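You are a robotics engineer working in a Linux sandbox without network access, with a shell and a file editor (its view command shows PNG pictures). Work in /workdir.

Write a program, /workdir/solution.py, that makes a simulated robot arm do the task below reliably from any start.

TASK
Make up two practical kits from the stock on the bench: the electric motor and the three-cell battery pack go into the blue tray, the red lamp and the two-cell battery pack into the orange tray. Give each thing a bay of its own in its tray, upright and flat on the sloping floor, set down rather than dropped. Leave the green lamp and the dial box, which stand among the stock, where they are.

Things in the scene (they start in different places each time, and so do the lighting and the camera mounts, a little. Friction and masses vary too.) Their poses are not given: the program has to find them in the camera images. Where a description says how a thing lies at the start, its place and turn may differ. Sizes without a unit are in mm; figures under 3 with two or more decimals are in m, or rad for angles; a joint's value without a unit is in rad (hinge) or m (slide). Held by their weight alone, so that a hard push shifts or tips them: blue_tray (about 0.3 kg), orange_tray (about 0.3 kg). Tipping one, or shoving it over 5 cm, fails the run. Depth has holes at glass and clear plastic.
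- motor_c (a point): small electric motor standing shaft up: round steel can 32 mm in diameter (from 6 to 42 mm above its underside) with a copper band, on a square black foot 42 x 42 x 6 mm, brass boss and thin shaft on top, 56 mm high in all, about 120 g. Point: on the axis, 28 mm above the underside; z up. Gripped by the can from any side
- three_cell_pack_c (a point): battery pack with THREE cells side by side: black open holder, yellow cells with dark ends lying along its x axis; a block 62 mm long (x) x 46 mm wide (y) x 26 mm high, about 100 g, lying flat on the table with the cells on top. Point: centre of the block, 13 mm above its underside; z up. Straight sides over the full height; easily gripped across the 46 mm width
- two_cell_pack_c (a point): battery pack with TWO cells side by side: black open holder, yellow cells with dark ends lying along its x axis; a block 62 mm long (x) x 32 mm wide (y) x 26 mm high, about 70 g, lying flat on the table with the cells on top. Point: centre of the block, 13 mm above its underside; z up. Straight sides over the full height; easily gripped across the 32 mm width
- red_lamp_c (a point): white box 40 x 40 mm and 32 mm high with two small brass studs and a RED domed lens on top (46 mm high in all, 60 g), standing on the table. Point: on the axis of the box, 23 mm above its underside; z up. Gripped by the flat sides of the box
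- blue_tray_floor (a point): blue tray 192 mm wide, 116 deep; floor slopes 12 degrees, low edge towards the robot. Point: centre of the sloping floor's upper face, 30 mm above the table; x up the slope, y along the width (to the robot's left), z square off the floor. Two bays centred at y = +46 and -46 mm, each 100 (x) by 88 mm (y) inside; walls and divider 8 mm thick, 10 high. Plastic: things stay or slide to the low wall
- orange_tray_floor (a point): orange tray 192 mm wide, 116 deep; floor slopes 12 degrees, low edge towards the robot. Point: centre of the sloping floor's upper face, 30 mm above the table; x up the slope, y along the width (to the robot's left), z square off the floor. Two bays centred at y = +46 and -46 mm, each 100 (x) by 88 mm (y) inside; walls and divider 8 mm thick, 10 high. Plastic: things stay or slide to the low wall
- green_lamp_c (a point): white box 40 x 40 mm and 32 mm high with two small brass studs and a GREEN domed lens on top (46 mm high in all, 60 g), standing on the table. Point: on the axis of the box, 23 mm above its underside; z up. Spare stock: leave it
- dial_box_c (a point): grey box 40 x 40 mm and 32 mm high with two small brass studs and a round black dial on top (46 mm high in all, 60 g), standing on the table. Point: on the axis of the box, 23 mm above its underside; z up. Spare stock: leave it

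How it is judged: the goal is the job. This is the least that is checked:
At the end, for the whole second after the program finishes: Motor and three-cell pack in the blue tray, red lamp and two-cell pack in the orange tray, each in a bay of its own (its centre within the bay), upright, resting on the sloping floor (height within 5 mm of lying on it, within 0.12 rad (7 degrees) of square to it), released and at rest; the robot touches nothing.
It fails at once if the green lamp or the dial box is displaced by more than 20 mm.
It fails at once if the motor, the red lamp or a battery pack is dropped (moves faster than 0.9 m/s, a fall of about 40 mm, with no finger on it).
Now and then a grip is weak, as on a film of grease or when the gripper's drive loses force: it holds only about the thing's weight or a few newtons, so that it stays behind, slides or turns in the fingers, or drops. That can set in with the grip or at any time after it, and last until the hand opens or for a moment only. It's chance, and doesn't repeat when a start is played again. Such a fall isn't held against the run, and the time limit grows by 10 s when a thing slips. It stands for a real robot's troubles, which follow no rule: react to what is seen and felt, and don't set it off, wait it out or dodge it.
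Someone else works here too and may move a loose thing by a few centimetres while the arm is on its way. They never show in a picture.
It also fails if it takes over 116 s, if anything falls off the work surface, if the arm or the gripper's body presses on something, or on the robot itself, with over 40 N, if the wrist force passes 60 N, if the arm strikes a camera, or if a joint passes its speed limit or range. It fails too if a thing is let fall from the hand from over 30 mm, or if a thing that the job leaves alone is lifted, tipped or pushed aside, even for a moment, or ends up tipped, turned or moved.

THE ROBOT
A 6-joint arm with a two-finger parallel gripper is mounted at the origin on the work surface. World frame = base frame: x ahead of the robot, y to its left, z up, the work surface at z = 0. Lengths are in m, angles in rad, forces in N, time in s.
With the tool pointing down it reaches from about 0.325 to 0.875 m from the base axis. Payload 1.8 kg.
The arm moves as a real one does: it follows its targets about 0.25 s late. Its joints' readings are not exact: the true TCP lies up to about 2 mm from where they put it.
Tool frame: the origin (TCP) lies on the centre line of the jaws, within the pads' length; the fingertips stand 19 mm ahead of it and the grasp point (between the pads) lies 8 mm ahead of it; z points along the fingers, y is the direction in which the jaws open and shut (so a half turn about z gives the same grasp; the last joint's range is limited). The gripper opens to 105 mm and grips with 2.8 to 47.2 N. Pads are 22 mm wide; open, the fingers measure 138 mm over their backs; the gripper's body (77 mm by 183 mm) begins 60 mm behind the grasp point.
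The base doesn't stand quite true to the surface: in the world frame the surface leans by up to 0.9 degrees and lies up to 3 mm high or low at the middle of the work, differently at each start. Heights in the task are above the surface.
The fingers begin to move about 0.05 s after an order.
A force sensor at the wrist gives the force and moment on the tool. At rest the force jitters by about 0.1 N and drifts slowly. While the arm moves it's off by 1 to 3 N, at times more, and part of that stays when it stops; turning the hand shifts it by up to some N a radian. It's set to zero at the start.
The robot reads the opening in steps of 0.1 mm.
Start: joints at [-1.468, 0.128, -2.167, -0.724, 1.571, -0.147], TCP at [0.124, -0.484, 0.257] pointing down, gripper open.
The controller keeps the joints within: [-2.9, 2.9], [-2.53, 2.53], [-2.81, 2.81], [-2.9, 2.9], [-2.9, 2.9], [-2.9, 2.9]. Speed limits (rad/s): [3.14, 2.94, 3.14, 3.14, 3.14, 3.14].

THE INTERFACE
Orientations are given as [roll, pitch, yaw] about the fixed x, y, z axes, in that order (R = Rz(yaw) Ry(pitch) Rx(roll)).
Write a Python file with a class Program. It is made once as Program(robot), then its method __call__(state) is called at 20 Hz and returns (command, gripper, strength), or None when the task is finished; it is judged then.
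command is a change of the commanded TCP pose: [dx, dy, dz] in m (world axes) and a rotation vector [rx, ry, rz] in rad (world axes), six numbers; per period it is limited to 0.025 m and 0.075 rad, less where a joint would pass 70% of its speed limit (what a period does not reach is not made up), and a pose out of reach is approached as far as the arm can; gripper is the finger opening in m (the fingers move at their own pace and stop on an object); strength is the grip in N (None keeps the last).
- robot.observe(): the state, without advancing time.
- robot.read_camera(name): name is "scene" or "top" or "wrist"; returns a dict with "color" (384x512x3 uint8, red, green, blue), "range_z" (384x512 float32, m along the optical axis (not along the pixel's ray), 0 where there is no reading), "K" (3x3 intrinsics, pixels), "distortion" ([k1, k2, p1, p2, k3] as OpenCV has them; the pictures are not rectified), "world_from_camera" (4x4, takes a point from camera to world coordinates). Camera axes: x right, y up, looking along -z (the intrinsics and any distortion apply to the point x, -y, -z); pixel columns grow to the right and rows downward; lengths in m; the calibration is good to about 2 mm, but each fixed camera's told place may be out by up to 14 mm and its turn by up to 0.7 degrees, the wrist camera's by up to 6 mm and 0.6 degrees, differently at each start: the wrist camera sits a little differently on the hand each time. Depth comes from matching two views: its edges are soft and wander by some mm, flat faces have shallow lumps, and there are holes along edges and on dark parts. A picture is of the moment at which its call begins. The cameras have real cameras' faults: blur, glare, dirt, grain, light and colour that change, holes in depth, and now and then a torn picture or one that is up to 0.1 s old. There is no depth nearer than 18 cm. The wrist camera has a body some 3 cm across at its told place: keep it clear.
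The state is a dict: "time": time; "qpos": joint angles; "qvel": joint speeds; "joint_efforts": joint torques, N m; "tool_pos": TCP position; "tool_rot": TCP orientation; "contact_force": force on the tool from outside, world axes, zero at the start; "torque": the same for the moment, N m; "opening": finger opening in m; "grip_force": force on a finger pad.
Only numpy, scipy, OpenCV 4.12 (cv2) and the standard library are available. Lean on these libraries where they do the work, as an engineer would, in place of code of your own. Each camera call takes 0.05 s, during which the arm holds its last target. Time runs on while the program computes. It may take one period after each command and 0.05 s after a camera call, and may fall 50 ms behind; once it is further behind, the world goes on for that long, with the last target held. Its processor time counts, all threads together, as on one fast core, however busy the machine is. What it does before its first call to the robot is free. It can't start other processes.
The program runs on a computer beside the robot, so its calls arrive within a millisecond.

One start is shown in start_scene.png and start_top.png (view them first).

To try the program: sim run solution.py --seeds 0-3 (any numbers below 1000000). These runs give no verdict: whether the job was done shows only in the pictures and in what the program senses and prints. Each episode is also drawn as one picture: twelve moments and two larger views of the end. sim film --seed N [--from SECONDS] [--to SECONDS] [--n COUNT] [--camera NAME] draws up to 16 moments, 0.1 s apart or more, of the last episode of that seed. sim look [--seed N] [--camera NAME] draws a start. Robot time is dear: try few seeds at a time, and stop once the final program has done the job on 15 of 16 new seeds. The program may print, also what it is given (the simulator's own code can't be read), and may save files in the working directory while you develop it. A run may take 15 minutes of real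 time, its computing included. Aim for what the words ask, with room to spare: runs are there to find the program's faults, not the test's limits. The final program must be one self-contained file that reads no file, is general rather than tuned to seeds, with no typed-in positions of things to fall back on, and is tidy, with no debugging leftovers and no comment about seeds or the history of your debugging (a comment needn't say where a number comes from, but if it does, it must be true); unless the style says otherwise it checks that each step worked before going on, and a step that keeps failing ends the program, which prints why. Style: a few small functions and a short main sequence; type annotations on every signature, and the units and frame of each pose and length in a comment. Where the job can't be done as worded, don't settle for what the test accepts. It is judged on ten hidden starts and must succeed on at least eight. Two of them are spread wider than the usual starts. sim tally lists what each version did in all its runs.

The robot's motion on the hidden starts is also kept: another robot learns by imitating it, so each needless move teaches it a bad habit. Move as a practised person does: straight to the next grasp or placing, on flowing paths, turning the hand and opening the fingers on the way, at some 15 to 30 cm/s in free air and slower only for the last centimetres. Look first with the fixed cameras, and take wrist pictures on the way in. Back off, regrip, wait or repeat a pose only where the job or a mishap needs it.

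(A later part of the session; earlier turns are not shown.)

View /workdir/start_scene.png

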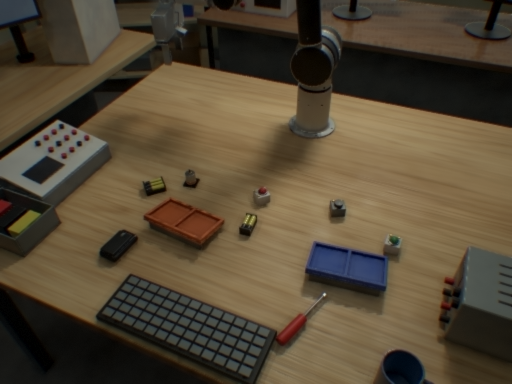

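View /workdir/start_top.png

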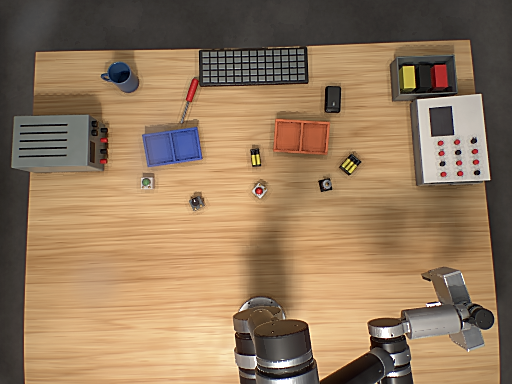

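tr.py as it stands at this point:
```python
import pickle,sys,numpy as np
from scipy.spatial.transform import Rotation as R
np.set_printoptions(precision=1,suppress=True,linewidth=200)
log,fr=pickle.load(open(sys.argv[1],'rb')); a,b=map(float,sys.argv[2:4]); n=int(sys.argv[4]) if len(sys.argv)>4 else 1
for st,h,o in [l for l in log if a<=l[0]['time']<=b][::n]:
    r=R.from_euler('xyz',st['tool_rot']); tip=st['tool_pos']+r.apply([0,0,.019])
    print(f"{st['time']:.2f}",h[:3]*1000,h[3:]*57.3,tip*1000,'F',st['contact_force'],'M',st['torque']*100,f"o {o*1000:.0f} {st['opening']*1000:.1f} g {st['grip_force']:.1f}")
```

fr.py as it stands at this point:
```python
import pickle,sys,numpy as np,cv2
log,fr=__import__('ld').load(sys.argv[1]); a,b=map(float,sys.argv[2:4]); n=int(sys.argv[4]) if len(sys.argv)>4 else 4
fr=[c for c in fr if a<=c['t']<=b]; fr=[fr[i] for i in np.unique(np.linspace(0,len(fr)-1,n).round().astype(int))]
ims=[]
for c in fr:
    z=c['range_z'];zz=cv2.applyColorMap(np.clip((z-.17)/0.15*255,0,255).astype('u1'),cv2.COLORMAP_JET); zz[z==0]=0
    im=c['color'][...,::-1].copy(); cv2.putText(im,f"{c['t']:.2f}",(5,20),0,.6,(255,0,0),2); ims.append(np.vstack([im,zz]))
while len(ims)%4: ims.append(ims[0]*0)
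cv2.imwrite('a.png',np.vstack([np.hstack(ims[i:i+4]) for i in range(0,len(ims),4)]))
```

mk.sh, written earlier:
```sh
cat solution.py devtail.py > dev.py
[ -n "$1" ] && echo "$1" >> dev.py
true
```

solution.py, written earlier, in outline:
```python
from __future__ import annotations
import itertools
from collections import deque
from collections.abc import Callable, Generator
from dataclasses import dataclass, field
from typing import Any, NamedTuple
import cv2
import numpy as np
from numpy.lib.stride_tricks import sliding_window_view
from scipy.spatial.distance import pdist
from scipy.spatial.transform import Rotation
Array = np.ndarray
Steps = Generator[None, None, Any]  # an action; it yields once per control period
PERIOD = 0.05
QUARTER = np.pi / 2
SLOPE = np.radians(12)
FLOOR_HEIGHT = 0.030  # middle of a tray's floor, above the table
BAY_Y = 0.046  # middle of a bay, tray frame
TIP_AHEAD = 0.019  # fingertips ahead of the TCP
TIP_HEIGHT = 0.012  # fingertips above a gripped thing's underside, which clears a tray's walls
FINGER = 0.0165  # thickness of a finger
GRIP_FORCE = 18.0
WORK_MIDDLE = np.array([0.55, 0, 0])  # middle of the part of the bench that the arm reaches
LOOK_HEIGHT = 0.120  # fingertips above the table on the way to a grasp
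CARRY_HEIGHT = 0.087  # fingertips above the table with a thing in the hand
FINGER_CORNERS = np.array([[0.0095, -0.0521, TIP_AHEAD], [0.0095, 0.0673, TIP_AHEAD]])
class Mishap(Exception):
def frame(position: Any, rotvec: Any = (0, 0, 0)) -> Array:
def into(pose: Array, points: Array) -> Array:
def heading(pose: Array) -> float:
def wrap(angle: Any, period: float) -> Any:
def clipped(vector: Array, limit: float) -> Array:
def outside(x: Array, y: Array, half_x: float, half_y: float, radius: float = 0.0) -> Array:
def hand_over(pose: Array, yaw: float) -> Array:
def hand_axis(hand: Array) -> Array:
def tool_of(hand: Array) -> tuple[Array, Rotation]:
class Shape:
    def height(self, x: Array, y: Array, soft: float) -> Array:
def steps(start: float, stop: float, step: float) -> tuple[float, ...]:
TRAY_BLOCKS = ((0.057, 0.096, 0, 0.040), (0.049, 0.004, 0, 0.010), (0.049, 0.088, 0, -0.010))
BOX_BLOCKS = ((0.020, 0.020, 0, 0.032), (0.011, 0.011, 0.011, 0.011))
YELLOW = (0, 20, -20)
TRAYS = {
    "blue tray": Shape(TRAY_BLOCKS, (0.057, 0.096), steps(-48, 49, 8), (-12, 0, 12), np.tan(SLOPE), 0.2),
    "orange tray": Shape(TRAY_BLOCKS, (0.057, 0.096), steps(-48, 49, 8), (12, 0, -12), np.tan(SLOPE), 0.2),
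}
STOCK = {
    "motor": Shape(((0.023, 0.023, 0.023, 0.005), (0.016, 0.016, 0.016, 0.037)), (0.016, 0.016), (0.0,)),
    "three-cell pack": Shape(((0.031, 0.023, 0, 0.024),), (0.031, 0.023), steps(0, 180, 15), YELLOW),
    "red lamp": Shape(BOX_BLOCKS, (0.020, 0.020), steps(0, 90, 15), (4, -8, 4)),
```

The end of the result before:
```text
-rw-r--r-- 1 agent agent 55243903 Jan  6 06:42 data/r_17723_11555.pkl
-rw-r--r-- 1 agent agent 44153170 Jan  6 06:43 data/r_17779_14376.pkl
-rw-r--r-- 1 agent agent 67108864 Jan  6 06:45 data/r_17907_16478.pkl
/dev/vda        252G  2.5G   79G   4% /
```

```bash
cd /workdir; sh mk.sh; sim run dev.py --seeds 1-8 | grep -v drawn
```

```text
seed 1: ran (28.93 s, 0.58 s of it while the program computed)
  peaks (forces smoothed over 0.04 s; joint_speed as a share of its limit): {'wrist_N': 8.24, 'joint_speed': 0.51}
  printed:
    end 27.4 [('motor', 1, [0.0, -2.0, -0.0]), ('three', 3, [2.0, -2.0, 0.0]), ('red l', 1, [0.0, 0.0, 0.0]), ('two-c', 1, [2.0, -2.0, 0.0])]
    data/r_18015_20259.pkl
seed 2: ran (28.4 s, 0.55 s of it while the program computed)
  peaks (forces smoothed over 0.04 s; joint_speed as a share of its limit): {'wrist_N': 6.85, 'joint_speed': 0.5}; upsets: ['motor was moved 19 mm at 13.2 s']
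  printed:
    end 26.9 [('motor', 3, [-0.0, -2.0, -0.0]), ('three', 3, [-1.0, -0.0, -0.0]), ('red l', 1, [-0.0, -2.0, 0.0]), ('two-c', 1, [2.0, -2.0, 0.0])]
    data/r_18012_20261.pkl
seed 3: ran (29.21 s, 0.56 s of it while the program computed)
  peaks (forces smoothed over 0.04 s; joint_speed as a share of its limit): {'wrist_N': 7.41, 'joint_speed': 0.36}; upsets: ['motor was moved 25 mm at 4.4 s']
  printed:
    end 27.7 [('motor', 3, [-0.0, -0.0, -0.0]), ('three', 1, [0.0, 0.0, 0.0]), ('red l', 1, [2.0, 0.0, 0.0]), ('two-c', 1, [2.0, -2.0, 0.0])]
    data/r_18008_20258.pkl
seed 4: ran (30.44 s, 0.44 s of it while the program computed)
  peaks (forces smoothed over 0.04 s; joint_speed as a share of its limit): {'wrist_N': 6.81, 'joint_speed': 0.44}
  printed:
    end 29.0 [('motor', 3, [2.0, -0.0, 0.0]), ('three', 1, [-0.0, -2.0, 0.0]), ('red l', 1, [0.0, 0.0, 0.0]), ('two-c', 1, [0.0, 2.0, -0.0])]
    data/r_18006_20262.pkl
seed 5: ran (27.7 s, 0.55 s of it while the program computed)
  peaks (forces smoothed over 0.04 s; joint_speed as a share of its limit): {'wrist_N': 8.46, 'joint_speed': 0.42}
  printed:
    end 26.2 [('motor', 3, [-0.0, 2.0, 0.0]), ('three', 3, [0.0, 0.0, 0.0]), ('red l', 1, [2.0, 0.0, -0.0]), ('two-c', 1, [0.0, 0.0, 0.0])]
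    data/r_18075_2770.pkl
seed 6: ran (27.49 s, 0.44 s of it while the program computed)
  peaks (forces smoothed over 0.04 s; joint_speed as a share of its limit): {'wrist_N': 7.31, 'joint_speed': 0.43}
  printed:
    end 26.0 [('motor', 3, [2.0, -2.0, -0.0]), ('three', 1, [2.0, 0.0, -0.0]), ('red l', 1, [4.0, -0.0, 0.0]), ('two-c', 1, [2.0, -0.0, -0.0])]
    data/r_18077_2930.pkl
seed 7: ran (26.93 s, 0.48 s of it while the program computed)
  peaks (forces smoothed over 0.04 s; joint_speed as a share of its limit): {'wrist_N': 6.61, 'joint_speed': 0.4}
  printed:
    end 25.4 [('motor', 1, [0.0, -2.0, -0.0]), ('three', 1, [2.0, 0.0, -0.0]), ('red l', 1, [0.0, 2.0, -0.0]), ('two-c', 3, [0.0, 2.0, 0.0])]
    data/r_18078_3564.pkl
seed 8: ran (6.91 s, 0.26 s of it while the program computed)
  peaks (forces smoothed over 0.04 s; joint_speed as a share of its limit): {'wrist_N': 7.85, 'joint_speed': 0.34}; upsets: ['motor was moved 16 mm at 2.4 s']
  printed:
    4.0-4.6 place motor MISHAP it slipped out of the fingers
    Stopped: it slipped out of the fingers
    end 5.6 []
    data/r_18040_4053.pkl
8 run
```

```bash
cd /workdir; python3 tr.py data/r_18040_4053.pkl 2.2 5 1; python3 fr.py data/r_18040_4053.pkl 2.2 5.7 4; sim film --seed 8 --from 3.2 --to 5.5 --n 12 --camera wrist
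```

View /workdir/a.png

```text
2.26 [ 367.  -221.4  155.6] [   0.2    0.4 -104.3] [ 360.2 -234.6  204.7] F [0.1 2.1 0.4] M [ 4.  -2.6  3. ] o 58 58.0 g 0.0
2.31 [ 367.  -221.   148.1] [   0.2    0.4 -104.3] [ 362.8 -231.7  199.2] F [-0.5  1.3  1.1] M [ 3.8 -1.9  3.5] o 58 58.0 g 0.0
2.41 [ 367.  -220.8  133.1] [   0.2    0.4 -104.3] [ 366.1 -228.2  187. ] F [-0.1  2.4  0.4] M [ 1.1 -0.7  3.1] o 58 58.0 g 0.0
2.46 [ 367.  -220.7  125.5] [   0.2    0.4 -104.3] [ 366.9 -227.   179.8] F [-0.5  1.8 -0.8] M [ 1.7 -1.   3. ] o 58 58.0 g 0.0
2.56 [ 366.9 -220.6  110.5] [   0.2    0.4 -104.3] [ 368.  -225.6  165.6] F [-0.8  1.6  0.1] M [ 1.5 -0.8  3.6] o 58 58.0 g 0.0
2.61 [ 370.  -215.3  102.9] [   0.3    0.5 -104.3] [ 368.3 -225.2  158. ] F [-0.9  1.  -0.4] M [0.9 0.4 3. ] o 58 58.0 g 0.0
2.71 [ 371.8 -212.1   87.9] [   0.3    0.5 -104.3] [ 368.7 -224.8  143.3] F [-1.   1.6  0.2] M [ 0.8 -0.1  3.6] o 58 58.0 g 0.0
2.76 [ 372.9 -210.2   80.3] [   0.3    0.5 -104.3] [ 368.8 -224.7  135.6] F [-2.4  1.6 -0.1] M [-0.4  1.1  3.8] o 58 58.0 g 0.0
2.86 [ 373.5 -209.    65.2] [   0.3    0.5 -104.3] [ 370.2 -222.7  120.8] F [-0.9  0.2  0.8] M [-0.4  0.8  3.9] o 58 58.0 g 0.0
2.91 [ 373.9 -208.3   57.6] [   0.3    0.5 -104.3] [ 371.2 -220.9  112.9] F [-1.9  1.4 -0.2] M [0.9 0.2 3.3] o 58 58.0 g 0.0
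3.01 [ 374.  -207.8   42.6] [   0.3    0.4 -104.3] [ 373.3 -217.6   98.1] F [-1.6  0.9  0.7] M [ 0.2 -0.4  2.9] o 58 58.0 g 0.0
3.06 [ 374.1 -207.5   35.4] [   0.3    0.5 -104.3] [ 374.2 -216.3   90.3] F [-2.8  0.6  0.2] M [ 1.  -1.2  3.4] o 58 58.0 g 0.0
3.16 [ 374.1 -207.3   23.8] [   0.3    0.5 -104.3] [ 375.4 -214.3   75.3] F [-0.8  2.   0.1] M [ 1.2 -0.7  3.6] o 58 58.0 g 0.0
3.21 [ 374.1 -207.2   19.8] [   0.3    0.5 -104.3] [ 375.8 -213.6   67.5] F [-0.5  2.   0.3] M [ 0.6 -0.7  3.9] o 58 58.0 g 0.0
3.26 [ 374.1 -207.1   17. ] [   0.3    0.5 -104.3] [ 375.7 -212.8   59.8] F [-1.   1.8 -0.9] M [2.1 1.6 3.5] o 58 58.0 g 0.0
3.31 [ 374.1 -207.1   15.3] [   0.3    0.5 -104.3] [ 375.9 -212.4   52.7] F [-1.2  1.4  0.4] M [ 0.5 -0.2  2.9] o 58 58.0 g 0.0
3.36 [ 374.1 -207.1   14.6] [   0.3    0.5 -104.3] [ 375.6 -211.7   45.1] F [-0.2  1.5 -0.9] M [ 0.2 -0.4  3.1] o 58 58.0 g 0.0
3.41 [ 374.1 -207.1   14.4] [   0.3    0.5 -104.3] [ 374.6 -210.5   37.6] F [-0.9  1.2  0.3] M [ 0.5 -0.   3.7] o 58 58.0 g 0.0
3.46 [ 374.1 -207.1   14.4] [   0.3    0.5 -104.3] [ 373.5 -209.4   31.1] F [-1.7  1.9 -0.4] M [0.2 0.3 2.6] o 58 58.0 g 0.0
3.51 [ 374.1 -207.1   14.4] [   0.3    0.5 -104.3] [ 372.5 -208.4   26. ] F [-1.4  1.5 -0.8] M [0.9 0.1 3. ] o 58 58.0 g 0.0
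3.56 [ 374.1 -207.1   14.4] [   0.3    0.5 -104.3] [ 371.9 -207.8   22.6] F [-1.3  1.9 -0.4] M [0.5 0.1 3.4] o 58 58.0 g 0.0
3.61 [ 374.1 -207.1   14.4] [   0.3    0.5 -104.3] [ 371.7 -207.4   20.4] F [-1.4  1.5  0.2] M [0.1 0.3 3.6] o 58 58.0 g 0.0
3.66 [ 374.1 -207.1   14.4] [   0.3    0.5 -104.3] [ 371.8 -207.1   19.1] F [-1.2  1.8  0. ] M [4.1 2.5 3.5] o 58 58.0 g 0.0
3.71 [ 374.1 -207.1   14.4] [   0.3    0.5 -104.3] [ 372.5 -207.4   18.4] F [-0.8  1.2  0.3] M [ 0.3 -0.6  3.5] o 58 58.0 g 0.0
3.76 [ 374.1 -207.1   14.4] [   0.3    0.5 -104.3] [ 373.2 -207.7   18. ] F [-0.9  1.3  0.2] M [ 0.  -0.9  2.8] o 0 58.0 g 0.0
3.81 [ 374.1 -207.1   14.4] [   0.3    0.5 -104.3] [ 373.7 -207.8   17.7] F [-0.8  1.4  0. ] M [ 0.4 -0.5  3.7] o 0 58.0 g 0.0
3.86 [ 374.1 -207.1   14.4] [   0.3    0.5 -104.3] [ 374.  -207.9   17.3] F [-0.7  1.3  0.1] M [0.3 0.1 3.4] o 0 53.9 g 0.0
3.91 [ 374.1 -207.1   14.4] [   0.3    0.5 -104.3] [ 374.1 -207.9   17. ] F [-0.9  1.5  0.1] M [0.3 0.2 3.8] o 0 46.2 g 0.0
3.96 [ 374.1 -207.1   14.4] [   0.3    0.5 -104.3] [ 374.1 -207.8   16.6] F [-1.   1.7  0.2] M [0.8 0.2 3.7] o 0 37.3 g 0.0
4.01 [ 374.1 -207.1   14.6] [   0.3    0.5 -104.3] [ 374.3 -207.9   16.5] F [-2.1  2.1  3.6] M [ 8.1 15.4  3.6] o 0 31.6 g 18.0
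4.06 [ 374.1 -207.1   16. ] [   0.3    0.5 -104.3] [ 374.4 -208.    16.5] F [-3.   2.6  6.2] M [19.5 32.   4. ] o 0 31.6 g 18.0
4.11 [ 374.2 -207.1   19.2] [   0.3    0.5 -104.3] [ 374.5 -208.    16.5] F [-3.6  2.8  7.6] M [22.7 41.4  2.8] o 0 31.6 g 18.0
4.16 [ 374.2 -207.1   24.7] [   0.3    0.5 -104.3] [ 374.5 -208.    16.5] F [-3.4  2.7  7.6] M [21.6 42.5  2.4] o 0 31.6 g 18.0
4.21 [ 374.3 -207.1   32.5] [   0.3    0.5 -104.3] [ 374.5 -208.    16.4] F [-1.5  1.5 -0.6] M [ 0.  -0.2  3.2] o 0 31.7 g 9.7
4.26 [ 374.4 -207.2   42.1] [   0.3    0.5 -104.3] [ 374.5 -208.    16.4] F [-1.1  1.6 -0.4] M [ 1.2 -2.6  3.9] o 0 31.8 g 7.3
4.31 [ 374.6 -207.2   52.9] [   0.3    0.5 -104.3] [ 374.2 -207.7   16.5] F [-0.6  1.1 -0.2] M [-4.2 -8.5  3.1] o 0 31.8 g 7.1
4.36 [ 375.3 -207.3   63.6] [   0.2    0.4 -104. ] [ 373.6 -207.2   17.5] F [-1.3  1.7 -2.1] M [ 1.5 -0.3  2.6] o 0 31.8 g 7.0
4.41 [ 376.6 -207.3   72.9] [   0.2    0.4 -103.5] [ 373.8 -207.4   21.2] F [-1.6  1.6 -1.1] M [2.  2.3 3.5] o 0 31.8 g 7.0
4.46 [ 378.6 -207.2   80.3] [   0.2    0.2 -102.6] [ 374.7 -208.2   27.5] F [-1.   0.8 -1.1] M [0.9 1.4 3.7] o 0 31.7 g 7.0
4.51 [ 381.4 -207.2   85.4] [   0.2    0.1 -101.4] [ 375.7 -209.    35.6] F [-1.   0.8 -0.7] M [0.  2.  2.5] o 0 31.6 g 7.0
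4.56 [ 385.1 -207.1   88.4] [  0.1  -0.1 -99.8] [ 376.8 -209.8   45. ] F [-0.9  1.7  0.1] M [-3.3  0.4  3.5] o 0 21.7 g 0.0
4.61 [ 385.1 -207.1   89.7] [  0.1  -0.1 -99.8] [ 377.9 -210.    54.7] F [-1.2  1.6  1.6] M [-0.7  0.7  3.6] o 0 7.7 g 0.1
4.66 [ 385.1 -207.1   93. ] [  0.1  -0.1 -99.8] [ 378.8 -209.6   63.8] F [-0.7  1.7  0.8] M [-1.2 -0.3  3.1] o 0 2.6 g 0.0
4.71 [ 385.1 -207.1   98.5] [  0.1  -0.1 -99.8] [ 379.8 -208.9   71.6] F [-1.5  1.7 -0.2] M [1.1 2.8 3.5] o 0 1.0 g 0.0
4.76 [ 385.1 -207.1  106.2] [  0.1  -0.1 -99.8] [ 381.5 -208.8   78.2] F [-0.9  1.8 -0.2] M [0.6 0.9 2.9] o 0 0.5 g 0.0
4.81 [ 385.1 -207.2  115.9] [  0.1  -0.1 -99.8] [ 383.  -208.6   83.1] F [-0.6  1.6  0.1] M [-0.2 -1.4  3.6] o 0 0.5 g 0.0
4.86 [ 385.1 -207.2  126.7] [  0.1  -0.1 -99.8] [ 383.7 -208.2   86.6] F [-0.4  1.6  1. ] M [ 0.3 -0.6  2.6] o 0 0.5 g 0.0
4.91 [ 385.  -207.2  137.7] [  0.1  -0.1 -99.8] [ 383.7 -207.7   90. ] F [-0.6  1.4  0.1] M [0.9 0.1 2.8] o 0 0.5 g 0.0
4.96 [ 385.  -207.2  148.6] [  0.1  -0.1 -99.8] [ 383.5 -207.2   94.3] F [-1.9  2.  -0.8] M [0.7 0.2 3.7] o 0 0.5 g 0.0
picture: /workdir/pics/part_0_8.png
```

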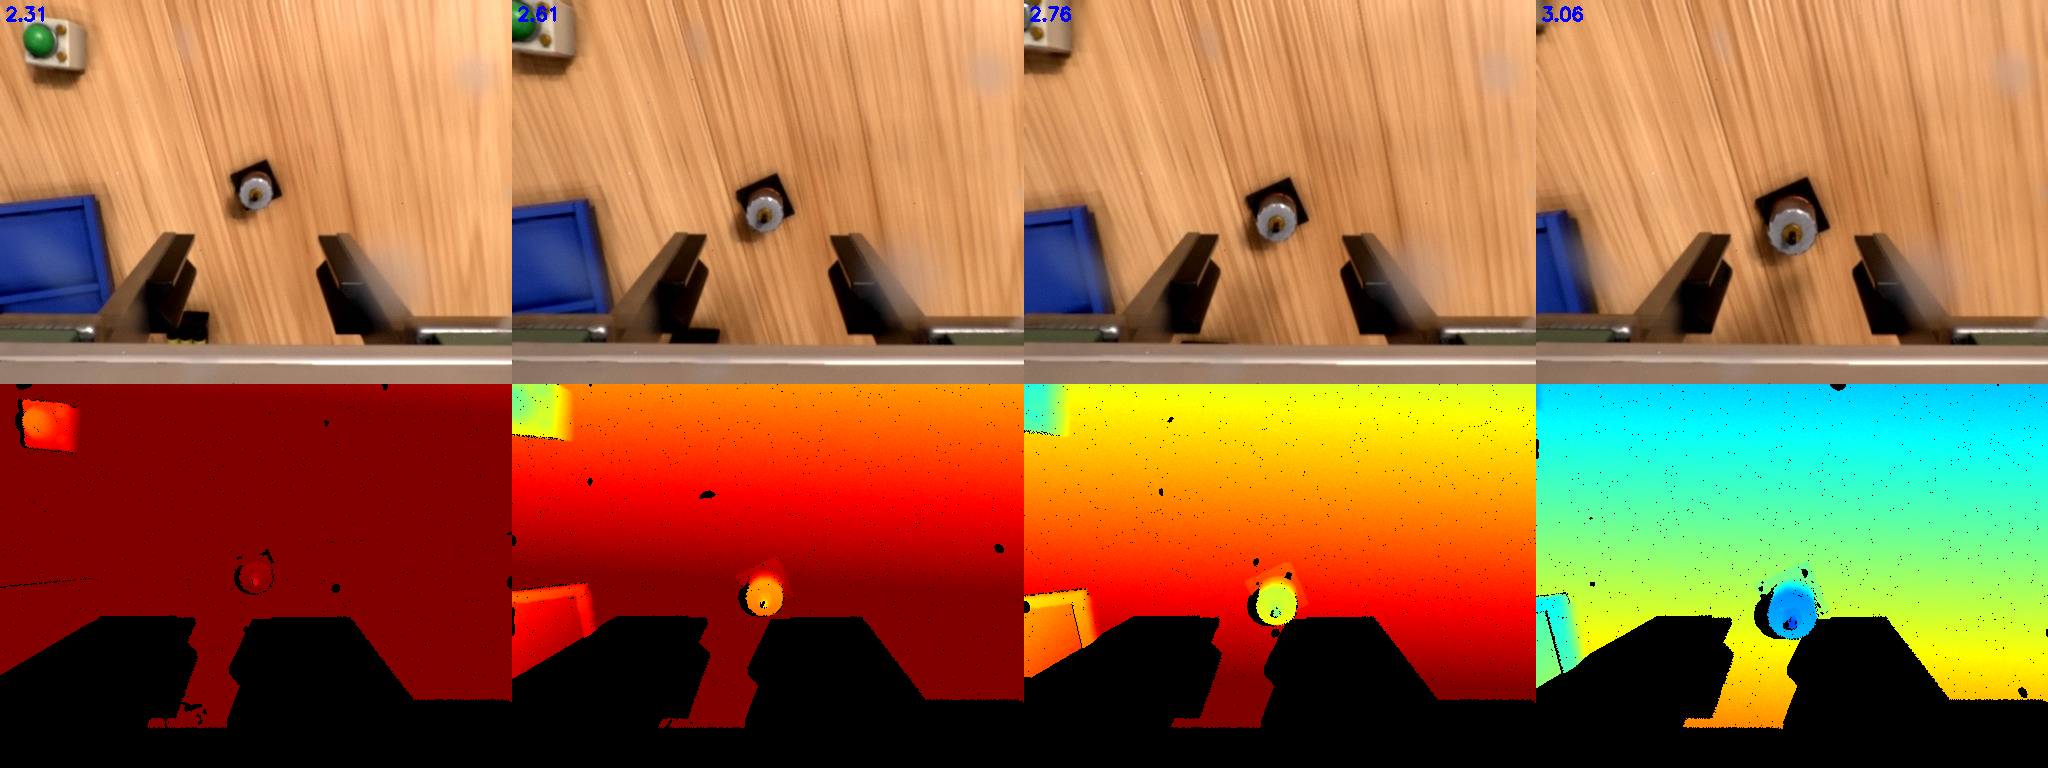

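```bash
cd /workdir; python3 - <<'E'
import pickle,glob,numpy as np
for f in sorted(glob.glob('data/r_*')):
    log,_=pickle.load(open(f,'rb'))
    w=[(round(st['time'],2),round(st['grip_force'],1)) for st,h,o in log if o==0 and 0.5<st['grip_force']<16]
    print(f,w[:12], 'maxz first', round(max(h[2] for st,h,o in log[40:]),3))
E
python3 tr.py data/r_18078_3564.pkl 5.2 9 1
```

```text
data/r_18006_20262.pkl [] maxz first 0.135
data/r_18008_20258.pkl [] maxz first 0.131
data/r_18012_20261.pkl [] maxz first 0.135
data/r_18015_20259.pkl [] maxz first 0.139
data/r_18040_4053.pkl [(4.21, 9.7), (4.26, 7.3), (4.31, 7.1), (4.36, 7.0), (4.41, 7.0), (4.46, 7.0), (4.51, 7.0)] maxz first 0.178
data/r_18075_2770.pkl [] maxz first 0.133
data/r_18077_2930.pkl [] maxz first 0.132
data/r_18078_3564.pkl [(15.9, 8.9), (15.95, 7.8), (16.0, 7.7)] maxz first 0.136
5.20 [ 591.2 -159.8   83.7] [ -0.4  -9.9 -22.9] [ 559.6 -239.2   87.4] F [-0.6 -0.1 -0.8] M [ 2.5 11.   1.3] o 0 31.6 g 18.0
5.25 [ 596.8 -146.6   83.7] [ -0.4 -10.4 -20.3] [ 565.4 -226.    88.2] F [0.3 0.2 0.2] M [ 2.4 12.5  0.3] o 0 31.6 g 18.0
5.30 [ 602.1 -133.8   83.6] [ -0.5 -10.8 -17.8] [ 571.  -212.7   88.2] F [-2.  -1.2 -1.6] M [ 2.6 14.   1.9] o 0 31.6 g 18.0
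5.35 [ 607.1 -122.    83.6] [ -0.6 -11.3 -15.4] [ 576.6 -199.3   88.1] F [-0.9 -1.  -2.4] M [ 2.8 14.5  1.9] o 0 31.6 g 18.0
5.40 [ 611.5 -111.4   83.6] [ -0.7 -11.7 -13.3] [ 582.2 -185.8   87.9] F [-0.9  0.2 -2. ] M [ 3.3 16.3  1.9] o 0 31.6 g 18.0
5.45 [ 615.5 -104.9   83.1] [ -0.7 -11.7 -11.9] [ 587.8 -172.3   87.7] F [-0.9  1.6 -1. ] M [ 4.3 16.6  1.6] o 0 31.6 g 18.0
5.55 [621.2 -93.4  82.7] [ -0.8 -12.   -9.4] [ 597.9 -145.8   87. ] F [-1.5  2.  -1. ] M [10.7 14.4  4.3] o 0 31.6 g 18.0
5.60 [623.1 -90.5  82.2] [ -0.7 -12.   -8. ] [ 601.4 -134.4   86. ] F [-0.9  1.7 -2.7] M [10.7 15.2  3.2] o 0 31.6 g 18.0
5.70 [625.4 -87.1  79.9] [ -0.6 -12.1  -6.8] [ 605.9 -116.1   83.4] F [-1.5  0.5 -3.1] M [ 7.3 22.8  3.2] o 0 31.6 g 18.0
5.75 [626.2 -86.8  77.5] [ -0.7 -12.1  -7.2] [ 608.9 -108.6   83. ] F [-2.6  1.5 -1.3] M [ 9.  22.7  3.5] o 0 31.6 g 18.0
5.85 [628.  -87.   69.2] [ -0.7 -12.   -7.5] [616.3 -98.3  83.4] F [-2.4  0.9  0.2] M [ 7.4 18.7  3.2] o 0 31.6 g 18.0
5.90 [629.4 -88.3  63.8] [ -0.7 -12.   -7.3] [619.1 -94.7  82.9] F [-2.1  1.3 -0.8] M [ 7.6 17.9  3.9] o 0 31.6 g 18.0
6.00 [631.7 -89.2  53.6] [ -0.7 -12.   -7.2] [623.2 -90.4  80.4] F [-1.9  0.9 -0.7] M [ 6.7 19.7  3.3] o 0 31.6 g 18.0
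6.05 [633.2 -89.7  49.9] [ -0.7 -12.   -7.1] [624.8 -89.4  78. ] F [-1.9  1.3 -1.3] M [ 6.  19.9  3.4] o 0 31.6 g 18.0
6.15 [634.4 -90.   45.9] [ -0.7 -12.   -7.1] [627.6 -89.   70.8] F [-2.   1.3 -0.8] M [ 5.  20.4  3.5] o 0 31.6 g 18.0
6.20 [634.8 -90.2  45.3] [ -0.7 -12.   -7.1] [628.8 -89.3  66. ] F [-1.7  1.4 -0.7] M [ 4.3 20.3  3.1] o 0 31.6 g 18.0
6.25 [635.  -90.3  45.2] [ -0.7 -12.   -7.1] [629.7 -89.5  60.9] F [-2.3  1.7 -0.8] M [ 4.1 21.6  3.3] o 0 31.6 g 18.0
6.30 [635.1 -90.4  45.2] [ -0.7 -12.   -7.1] [630.5 -89.8  56.2] F [-2.9  0.6 -0.9] M [ 4.3 21.8  2.5] o 0 31.6 g 18.0
6.35 [635.2 -90.4  44.6] [ -0.7 -12.   -7.1] [631.4 -90.1  52.3] F [-1.9  0.7 -1. ] M [ 4.6 21.1  3.4] o 0 31.6 g 18.0
6.40 [635.3 -90.4  44.1] [ -0.7 -12.   -7.1] [632.2 -90.3  49.3] F [-1.6  0.8 -1.6] M [ 3.7 21.9  2.8] o 0 31.6 g 18.0
6.45 [635.4 -90.4  43.5] [ -0.7 -12.   -7.1] [632.8 -90.5  47.4] F [-1.8  1.1 -1.3] M [ 3.6 21.5  3.4] o 0 31.6 g 18.0
6.50 [635.6 -90.4  42.9] [ -0.7 -12.   -7.1] [633.5 -90.7  46.5] F [-2.1  0.9 -1. ] M [ 4.9 20.9  2.2] o 0 31.6 g 18.0
6.55 [635.7 -90.4  42.3] [ -0.7 -12.   -7.1] [634.2 -91.   46.4] F [-2.   1.  -1.1] M [ 4.7 20.3  4.1] o 0 31.6 g 18.0
6.60 [635.8 -90.4  41.7] [ -0.7 -12.   -7.1] [634.8 -91.1  46.4] F [-1.9  0.7 -0.7] M [ 4.6 20.8  2.8] o 0 31.6 g 18.0
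6.65 [635.9 -90.4  41.1] [ -0.7 -12.   -7.1] [635.3 -91.3  46.2] F [-1.6  1.  -0.6] M [ 4.8 20.5  3. ] o 0 31.6 g 18.0
6.70 [636.1 -90.4  40.5] [ -0.7 -12.   -7.1] [635.6 -91.4  45.8] F [-2.   0.9 -0.8] M [ 4.8 20.6  3. ] o 0 31.6 g 18.0
6.75 [636.2 -90.4  39.9] [ -0.7 -12.   -7.1] [635.7 -91.4  45.2] F [-2.2  0.7 -1. ] M [ 4.3 21.1  2.7] o 0 31.6 g 18.0
6.80 [636.3 -90.4  39.4] [ -0.7 -12.   -7.1] [635.8 -91.5  44.4] F [-2.2  0.7 -0.9] M [ 4.8 20.9  3.2] o 0 31.6 g 18.0
6.85 [636.1 -91.5  43.9] [ -0.7 -12.   -7.1] [636.1 -91.5  43.9] F [-2.5  0.7  1.5] M [ 9.1 24.1  3.8] o 46 31.6 g 18.0
6.90 [636.1 -91.5  43.9] [ -0.7 -12.   -7.1] [636.4 -91.3  43.4] F [-2.5  0.5  1.5] M [-2.5 20.7  2.4] o 46 31.6 g 18.0
6.95 [636.1 -91.5  43.9] [ -0.7 -12.   -7.1] [636.4 -91.   42.6] F [-2.2  0.9 -0. ] M [ 4.7 16.8  3.3] o 46 35.8 g 0.0
7.00 [636.  -91.5  44.1] [ -0.7 -12.   -7.1] [636.3 -90.7  42.1] F [-2.3  0.9 -0.4] M [ 4.6 19.2  3.5] o 46 41.9 g 0.0
7.05 [635.7 -91.5  45.4] [ -0.7 -12.   -7.1] [636.3 -90.7  42.1] F [-2.4  1.   0.1] M [ 3.9 18.9  3.3] o 46 44.3 g 0.0
7.10 [635.1 -91.5  48.5] [ -0.7 -12.   -7.1] [636.4 -90.7  42.2] F [-2.   0.9  0.2] M [ 3.4 16.8  2.9] o 46 45.1 g 0.0
7.15 [633.9 -91.4  53.9] [ -0.7 -12.   -7.1] [636.4 -90.7  42.2] F [-2.2  0.7  0.2] M [ 3.8 16.6  2.4] o 46 45.4 g 0.0
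7.20 [632.3 -91.3  61.5] [ -0.7 -12.   -7.1] [636.4 -90.7  42.2] F [-2.   0.8 -0.1] M [ 3.9 17.8  2.5] o 46 45.5 g 0.0
7.25 [630.3 -91.2  71. ] [ -0.7 -12.   -7.1] [636.5 -90.8  42.8] F [-2.   0.6 -0.1] M [ 3.6 16.5  3.3] o 46 45.6 g 0.0
7.30 [627.7 -91.3  81.5] [ -0.7 -11.9  -7.1] [636.7 -90.8  44.4] F [-1.8  0.9 -0.4] M [ 4.8 20.   2.9] o 46 45.6 g 0.0
7.35 [624.4 -92.   91.9] [ -0.7 -11.8  -7.3] [637.2 -91.   48.1] F [-0.8  1.5 -0.7] M [ 2.7 14.7  2.8] o 46 45.6 g 0.0
7.40 [620.5 -93.4 100.8] [ -0.7 -11.6  -7.5] [636.5 -90.8  53.2] F [-1.6  0.7 -1.6] M [ 3.8 16.4  3.3] o 46 45.6 g 0.0
7.45 [615.7 -95.7 107.8] [ -0.6 -11.3  -8. ] [635.1 -90.4  59.9] F [-2.1  0.6 -1.2] M [ 3.4 18.9  2.8] o 46 45.6 g 0.0
7.50 [610.  -99.1 112.5] [ -0.6 -10.8  -8.6] [633.6 -90.   68. ] F [-2.5  0.9 -0.8] M [ 4.  17.5  3. ] o 46 45.6 g 0.0
7.55 [ 603.3 -103.6  115.1] [ -0.5 -10.2  -9.5] [631.8 -89.5  77.1] F [-2.2  0.5 -0.1] M [ 3.6 17.1  2.8] o 46 45.6 g 0.0
7.65 [ 586.5 -115.7  116.3] [ -0.3  -8.6 -11.8] [626.5 -90.   95.3] F [-1.4  1.9 -0.7] M [ 5.7 17.6  3.6] o 58 45.6 g 0.0
7.70 [ 576.4 -123.1  116.4] [ -0.2  -7.6 -13.1] [623.6 -91.5 103.4] F [-1.3  1.5  0.4] M [ 4.9 16.3  3.4] o 58 45.6 g 0.0
7.80 [ 554.6 -139.1  116.7] [  0.1  -5.5 -16.1] [614.8 -96.5 112.9] F [-1.3  1.7  0.5] M [ 7.3 14.4  3.4] o 58 55.0 g 0.0
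7.85 [ 544.2 -146.6  116.9] [  0.2  -4.5 -17.6] [ 608.3 -100.6  115.4] F [-1.1  1.5 -0.4] M [ 5.6 15.1  3. ] o 58 57.0 g 0.0
7.95 [ 527.1 -159.1  116.4] [  0.4  -2.8 -19.9] [ 593.6 -110.7  117.9] F [-1.6  1.3  0.1] M [ 5.  14.2  3.5] o 58 57.8 g 0.0
8.00 [ 520.7 -163.8  115.1] [  0.5  -2.2 -20.8] [ 585.2 -117.   118.6] F [-2.   0.7  1.2] M [ 4.  13.3  2.2] o 58 58.0 g 0.0
8.10 [ 512.1 -170.1  109. ] [  0.6  -1.3 -22. ] [ 566.9 -131.   119.8] F [-2.1  1.7  0. ] M [ 3.9 10.5  3.1] o 58 58.0 g 0.0
8.15 [ 509.9 -171.7  104. ] [  0.6  -1.1 -22.3] [ 557.1 -138.7  120.2] F [-3.   1.1  0. ] M [ 1.5 12.8  2. ] o 58 58.0 g 0.0
8.25 [ 508.4 -172.9   91. ] [  0.6  -0.9 -22.5] [ 540.6 -151.8  120.4] F [-1.5 -0.2  0.6] M [1.6 8.2 1.9] o 58 58.0 g 0.0
8.30 [ 510.9 -172.2   84. ] [  0.7  -0.6 -23.9] [ 532.9 -157.4  118.6] F [-1.7  0.5 -0.1] M [0.6 9.5 1.6] o 66 58.0 g 0.0
8.40 [ 512.5 -171.6   69.1] [  0.8  -0.4 -24.8] [ 521.4 -165.6  112.9] F [-1.8  0.7  0.6] M [-0.8  4.7  1.4] o 66 58.0 g 0.0
8.45 [ 513.4 -171.2   61.8] [  0.8  -0.3 -25.2] [ 516.9 -168.   108.3] F [-1.8  1.4 -0.3] M [ 1.5 10.1  1.6] o 66 61.9 g 0.0
8.55 [ 513.9 -170.9   46.9] [  0.9  -0.2 -25.5] [ 514.  -171.2   97.4] F [-1.3  1.   0.9] M [-1.6  1.2  1.8] o 66 65.5 g 0.0
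8.60 [ 514.3 -170.7   39.5] [  0.9  -0.2 -25.7] [ 513.  -171.3   89.4] F [-1.3  1.3  1.1] M [0.4 2.  0.9] o 66 65.9 g 0.0
8.70 [ 514.5 -170.4   25.9] [  0.9  -0.1 -25.8] [ 511.3 -170.8   73.4] F [-0.6  0.2 -0.6] M [1.2 1.7 1.4] o 66 66.0 g 0.0
8.75 [ 514.6 -170.3   20.4] [  0.9  -0.1 -25.9] [ 510.5 -170.5   65.2] F [-1.   0.3  0.1] M [1.6 1.7 1.4] o 66 66.0 g 0.0
8.80 [ 514.6 -170.2   16.2] [  0.9  -0.1 -25.9] [ 509.6 -170.1   57.3] F [-1.6  0.2  0.2] M [2.8 2.6 2. ] o 66 66.0 g 0.0
8.85 [ 514.7 -170.1   13.2] [  0.9  -0.1 -26. ] [ 509.1 -170.    49.7] F [-1.   1.4 -0.1] M [2.9 4.8 1.5] o 66 66.0 g 0.0
8.90 [ 514.7 -170.1   11.4] [  0.9  -0.1 -26. ] [ 509.3 -170.1   42.1] F [-1.1  0.6  0.3] M [1.4 1.8 1.9] o 66 66.0 g 0.0
8.95 [ 514.7 -170.1   10.5] [  0.9  -0.1 -26. ] [ 509.2 -170.1   34.3] F [-0.9  0.8  0.4] M [1.5 1.2 2. ] o 66 66.0 g 0.0
9.00 [ 514.7 -170.1   10.3] [  0.9  -0.1 -26. ] [ 508.8 -169.9   27. ] F [-0.6  1.4 -0.7] M [2.4 1.1 1.1] o 66 66.0 g 0.0
```

```bash
cd /workdir; python3 tr.py data/r_18078_3564.pkl 15.4 16.5 1; cat > t5.py <<'E'
import pickle,glob,time,os
from solution import *
class Rb:
    def read_camera(s,n): return s.c
rb=Rb()
for f in sorted(glob.glob('data/s*.pkl')):
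    d=pickle.load(open(f,'rb')); rb.c=d['top'][0]
    v=Camera(rb,'top',1,.01).look(); r=identify(v,STOCK); s=''
    for k in ('motor','three-cell pack','red lamp','two-cell pack'):
        g,y=choose_grasp(Thing(k,STOCK[k],r[k]),into(r[k],v.points),0)
        s+=f' | {k[:3]} w{g.width*1000:.0f} gap{(g.opening-g.width)*500:.0f} room{g.room*1000:.0f}'
    print(f[5:8],s)
E
python3 t5.py
```

```text
15.40 [439.4 229.5  14.7] [ 0.6 -0.1 37.6] [440.  227.   17.7] F [-2.9  0.4  0. ] M [2.3 6.4 4. ] o 0 72.0 g 0.0
15.45 [439.4 229.5  14.7] [ 0.6 -0.1 37.6] [440.  227.6  17.4] F [-2.9  0.6 -0.3] M [2.3 7.  3.9] o 0 72.0 g 0.0
15.50 [439.4 229.5  14.7] [ 0.6 -0.1 37.6] [440.  228.1  17.2] F [-3.   0.3 -0. ] M [2.2 7.  3.7] o 0 67.8 g 0.0
15.55 [439.4 229.5  14.7] [ 0.6 -0.1 37.6] [440.  228.4  17. ] F [-3.   0.1  0.1] M [2.7 6.9 4.6] o 0 60.2 g 0.0
15.60 [439.4 229.5  14.7] [ 0.6 -0.1 37.6] [439.9 228.6  16.7] F [-3.2  0.2 -0.1] M [2.  7.3 3.4] o 0 51.4 g 0.0
15.65 [439.4 229.5  14.9] [ 0.6 -0.1 37.6] [439.9 228.9  16.6] F [-3.5 -0.7  2.5] M [-8.2 17.7  5. ] o 0 45.8 g 18.0
15.70 [439.4 229.5  16.2] [ 0.6 -0.1 37.6] [440.  229.   16.6] F [-3.6 -0.9  3.9] M [-7.3 29.7  5. ] o 0 45.8 g 18.0
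15.75 [439.4 229.4  19.4] [ 0.6 -0.1 37.6] [440.1 229.1  16.6] F [-3.9 -1.   5.1] M [-8.2 34.5  6. ] o 0 45.8 g 18.0
15.80 [439.4 229.4  24.9] [ 0.6 -0.1 37.6] [440.1 229.1  16.6] F [-4.1 -1.   5.9] M [-11.8  36.3   5.9] o 0 45.8 g 18.0
15.85 [439.4 229.3  32.7] [ 0.6 -0.1 37.6] [440.1 229.1  16.6] F [-3.9 -1.   5.7] M [-12.6  33.    5.1] o 0 45.8 g 18.0
15.90 [439.4 229.2  42.4] [ 0.6 -0.1 37.6] [440.  229.1  16.5] F [-3. -0. -0.] M [0.5 8.7 5.2] o 0 46.0 g 8.9
15.95 [439.6 228.8  53.2] [ 0.6 -0.1 37.6] [439.9 229.1  16.7] F [-2.8  0.1 -0.6] M [3.4 1.4 3.8] o 0 46.0 g 7.8
16.00 [440.3 227.8  63.8] [ 0.6 -0.2 37.4] [439.3 228.9  17.7] F [-3.7  0.7 -1.3] M [2.3 6.4 3.8] o 0 46.0 g 7.7
16.05 [441.9 225.9  73.2] [ 0.6 -0.3 37.1] [439.4 228.9  21.3] F [-4.   0.  -1.8] M [1.7 9.  4. ] o 0 45.8 g 18.0
16.10 [444.4 222.9  80.6] [ 0.6 -0.4 36.5] [440.4 229.2  27.9] F [-3.7  0.1 -1.9] M [1.6 8.2 3.7] o 0 45.8 g 18.0
16.15 [448.1 218.6  85.6] [ 0.5 -0.6 35.7] [441.8 229.7  36.4] F [-2.9  0.9 -1.1] M [2.  7.3 4.1] o 0 45.8 g 18.0
16.20 [453.  213.   88.4] [ 0.5 -0.9 34.6] [443.2 230.2  46.1] F [-2.4  0.1 -2.3] M [1.1 6.5 4. ] o 0 45.8 g 18.0
16.25 [459.  206.1  89.5] [ 0.5 -1.3 33.2] [444.4 230.6  56.2] F [-2.9  0.5 -2.5] M [1.6 6.6 4.2] o 0 45.8 g 18.0
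16.30 [466.1 197.9  89.5] [ 0.4 -1.7 31.6] [445.5 230.6  65.6] F [-3.   0.7 -0.7] M [6.  9.  4.3] o 0 45.8 g 18.0
16.35 [474.3 188.6  89.5] [ 0.4 -2.2 29.8] [447.1 229.2  73.7] F [-3.7  0.4 -2.5] M [ 7.4 10.2  4.7] o 0 45.8 g 18.0
16.40 [483.1 178.4  89.5] [ 0.3 -2.7 27.8] [449.2 226.1  79.9] F [-3.3  0.4 -0.2] M [ 7.3 10.6  4.5] o 0 45.8 g 18.0
16.45 [492.5 167.7  89.4] [ 0.2 -3.3 25.6] [452.  220.9  83.8] F [-2.6  0.5 -0.3] M [ 8.1 11.2  4.5] o 0 45.8 g 18.0
16.50 [502.  156.8  89.4] [ 0.2 -3.9 23.5] [455.6 213.7  85.5] F [-2.9  1.1 -0.3] M [ 6.3 16.5  3.8] o 0 45.8 g 18.0
s02  | mot w32 gap13 room21 | thr w46 gap6 room10 | red w40 gap13 room16 | two w62 gap6 room7
s03  | mot w32 gap13 room17 | thr w46 gap13 room22 | red w40 gap13 room13 | two w32 gap13 room24
s04  | mot w32 gap13 room21 | thr w62 gap13 room24 | red w40 gap13 room32 | two w32 gap13 room18
s05  | mot w32 gap13 room14 | thr w46 gap13 room30 | red w40 gap13 room16 | two w32 gap13 room26
s06  | mot w32 gap13 room41 | thr w46 gap13 room32 | red w40 gap13 room24 | two w32 gap13 room5
s07  | mot w32 gap13 room29 | thr w46 gap13 room25 | red w40 gap13 room24 | two w32 gap13 room21
s08  | mot w32 gap13 room9 | thr w46 gap13 room29 | red w40 gap9 room8 | two w32 gap13 room27
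s09  | mot w32 gap13 room8 | thr w46 gap13 room22 | red w40 gap13 room23 | two w32 gap13 room20
s0_  | mot w32 gap13 room31 | thr w46 gap13 room9 | red w40 gap13 room16 | two w32 gap13 room34
s10  | mot w32 gap13 room12 | thr w46 gap13 room12 | red w40 gap13 room8 | two w32 gap13 room16
s11  | mot w32 gap13 room25 | thr w46 gap13 room6 | red w40 gap13 room25 | two w32 gap13 room27
s12  | mot w32 gap13 room14 | thr w46 gap13 room25 | red w40 gap13 room30 | two w32 gap13 room9
s13  | mot w32 gap13 room18 | thr w46 gap13 room18 | red w40 gap13 room22 | two w62 gap13 room13
s14  | mot w32 gap13 room22 | thr w46 gap13 room16 | red w40 gap13 room8 | two w32 gap6 room7
s15  | mot w32 gap13 room29 | thr w62 gap13 room30 | red w40 gap13 room21 | two w32 gap13 room19
s16  | mot w32 gap13 room9 | thr w46 gap13 room17 | red w40 gap13 room36 | two w32 gap13 room16
s17  | mot w32 gap13 room9 | thr w46 gap13 room16 | red w40 gap13 room22 | two w32 gap13 room25
s18  | mot w32 gap13 room15 | thr w46 gap13 room13 | red w40 gap13 room8 | two w32 gap13 room12
s19  | mot w32 gap13 room15 | thr w62 gap13 room20 | red w40 gap13 room15 | two w32 gap13 room26
s1_  | mot w32 gap13 room13 | thr w46 gap13 room12 | red w40 gap13 room32 | two w32 gap13 room24
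s20  | mot w32 gap13 room8 | thr w62 gap13 room19 | red w40 gap13 room18 | two w32 gap13 room24
s21  | mot w32 gap13 room34 | thr w46 gap13 room28 | red w40 gap13 room27 | two w32 gap13 room32
```

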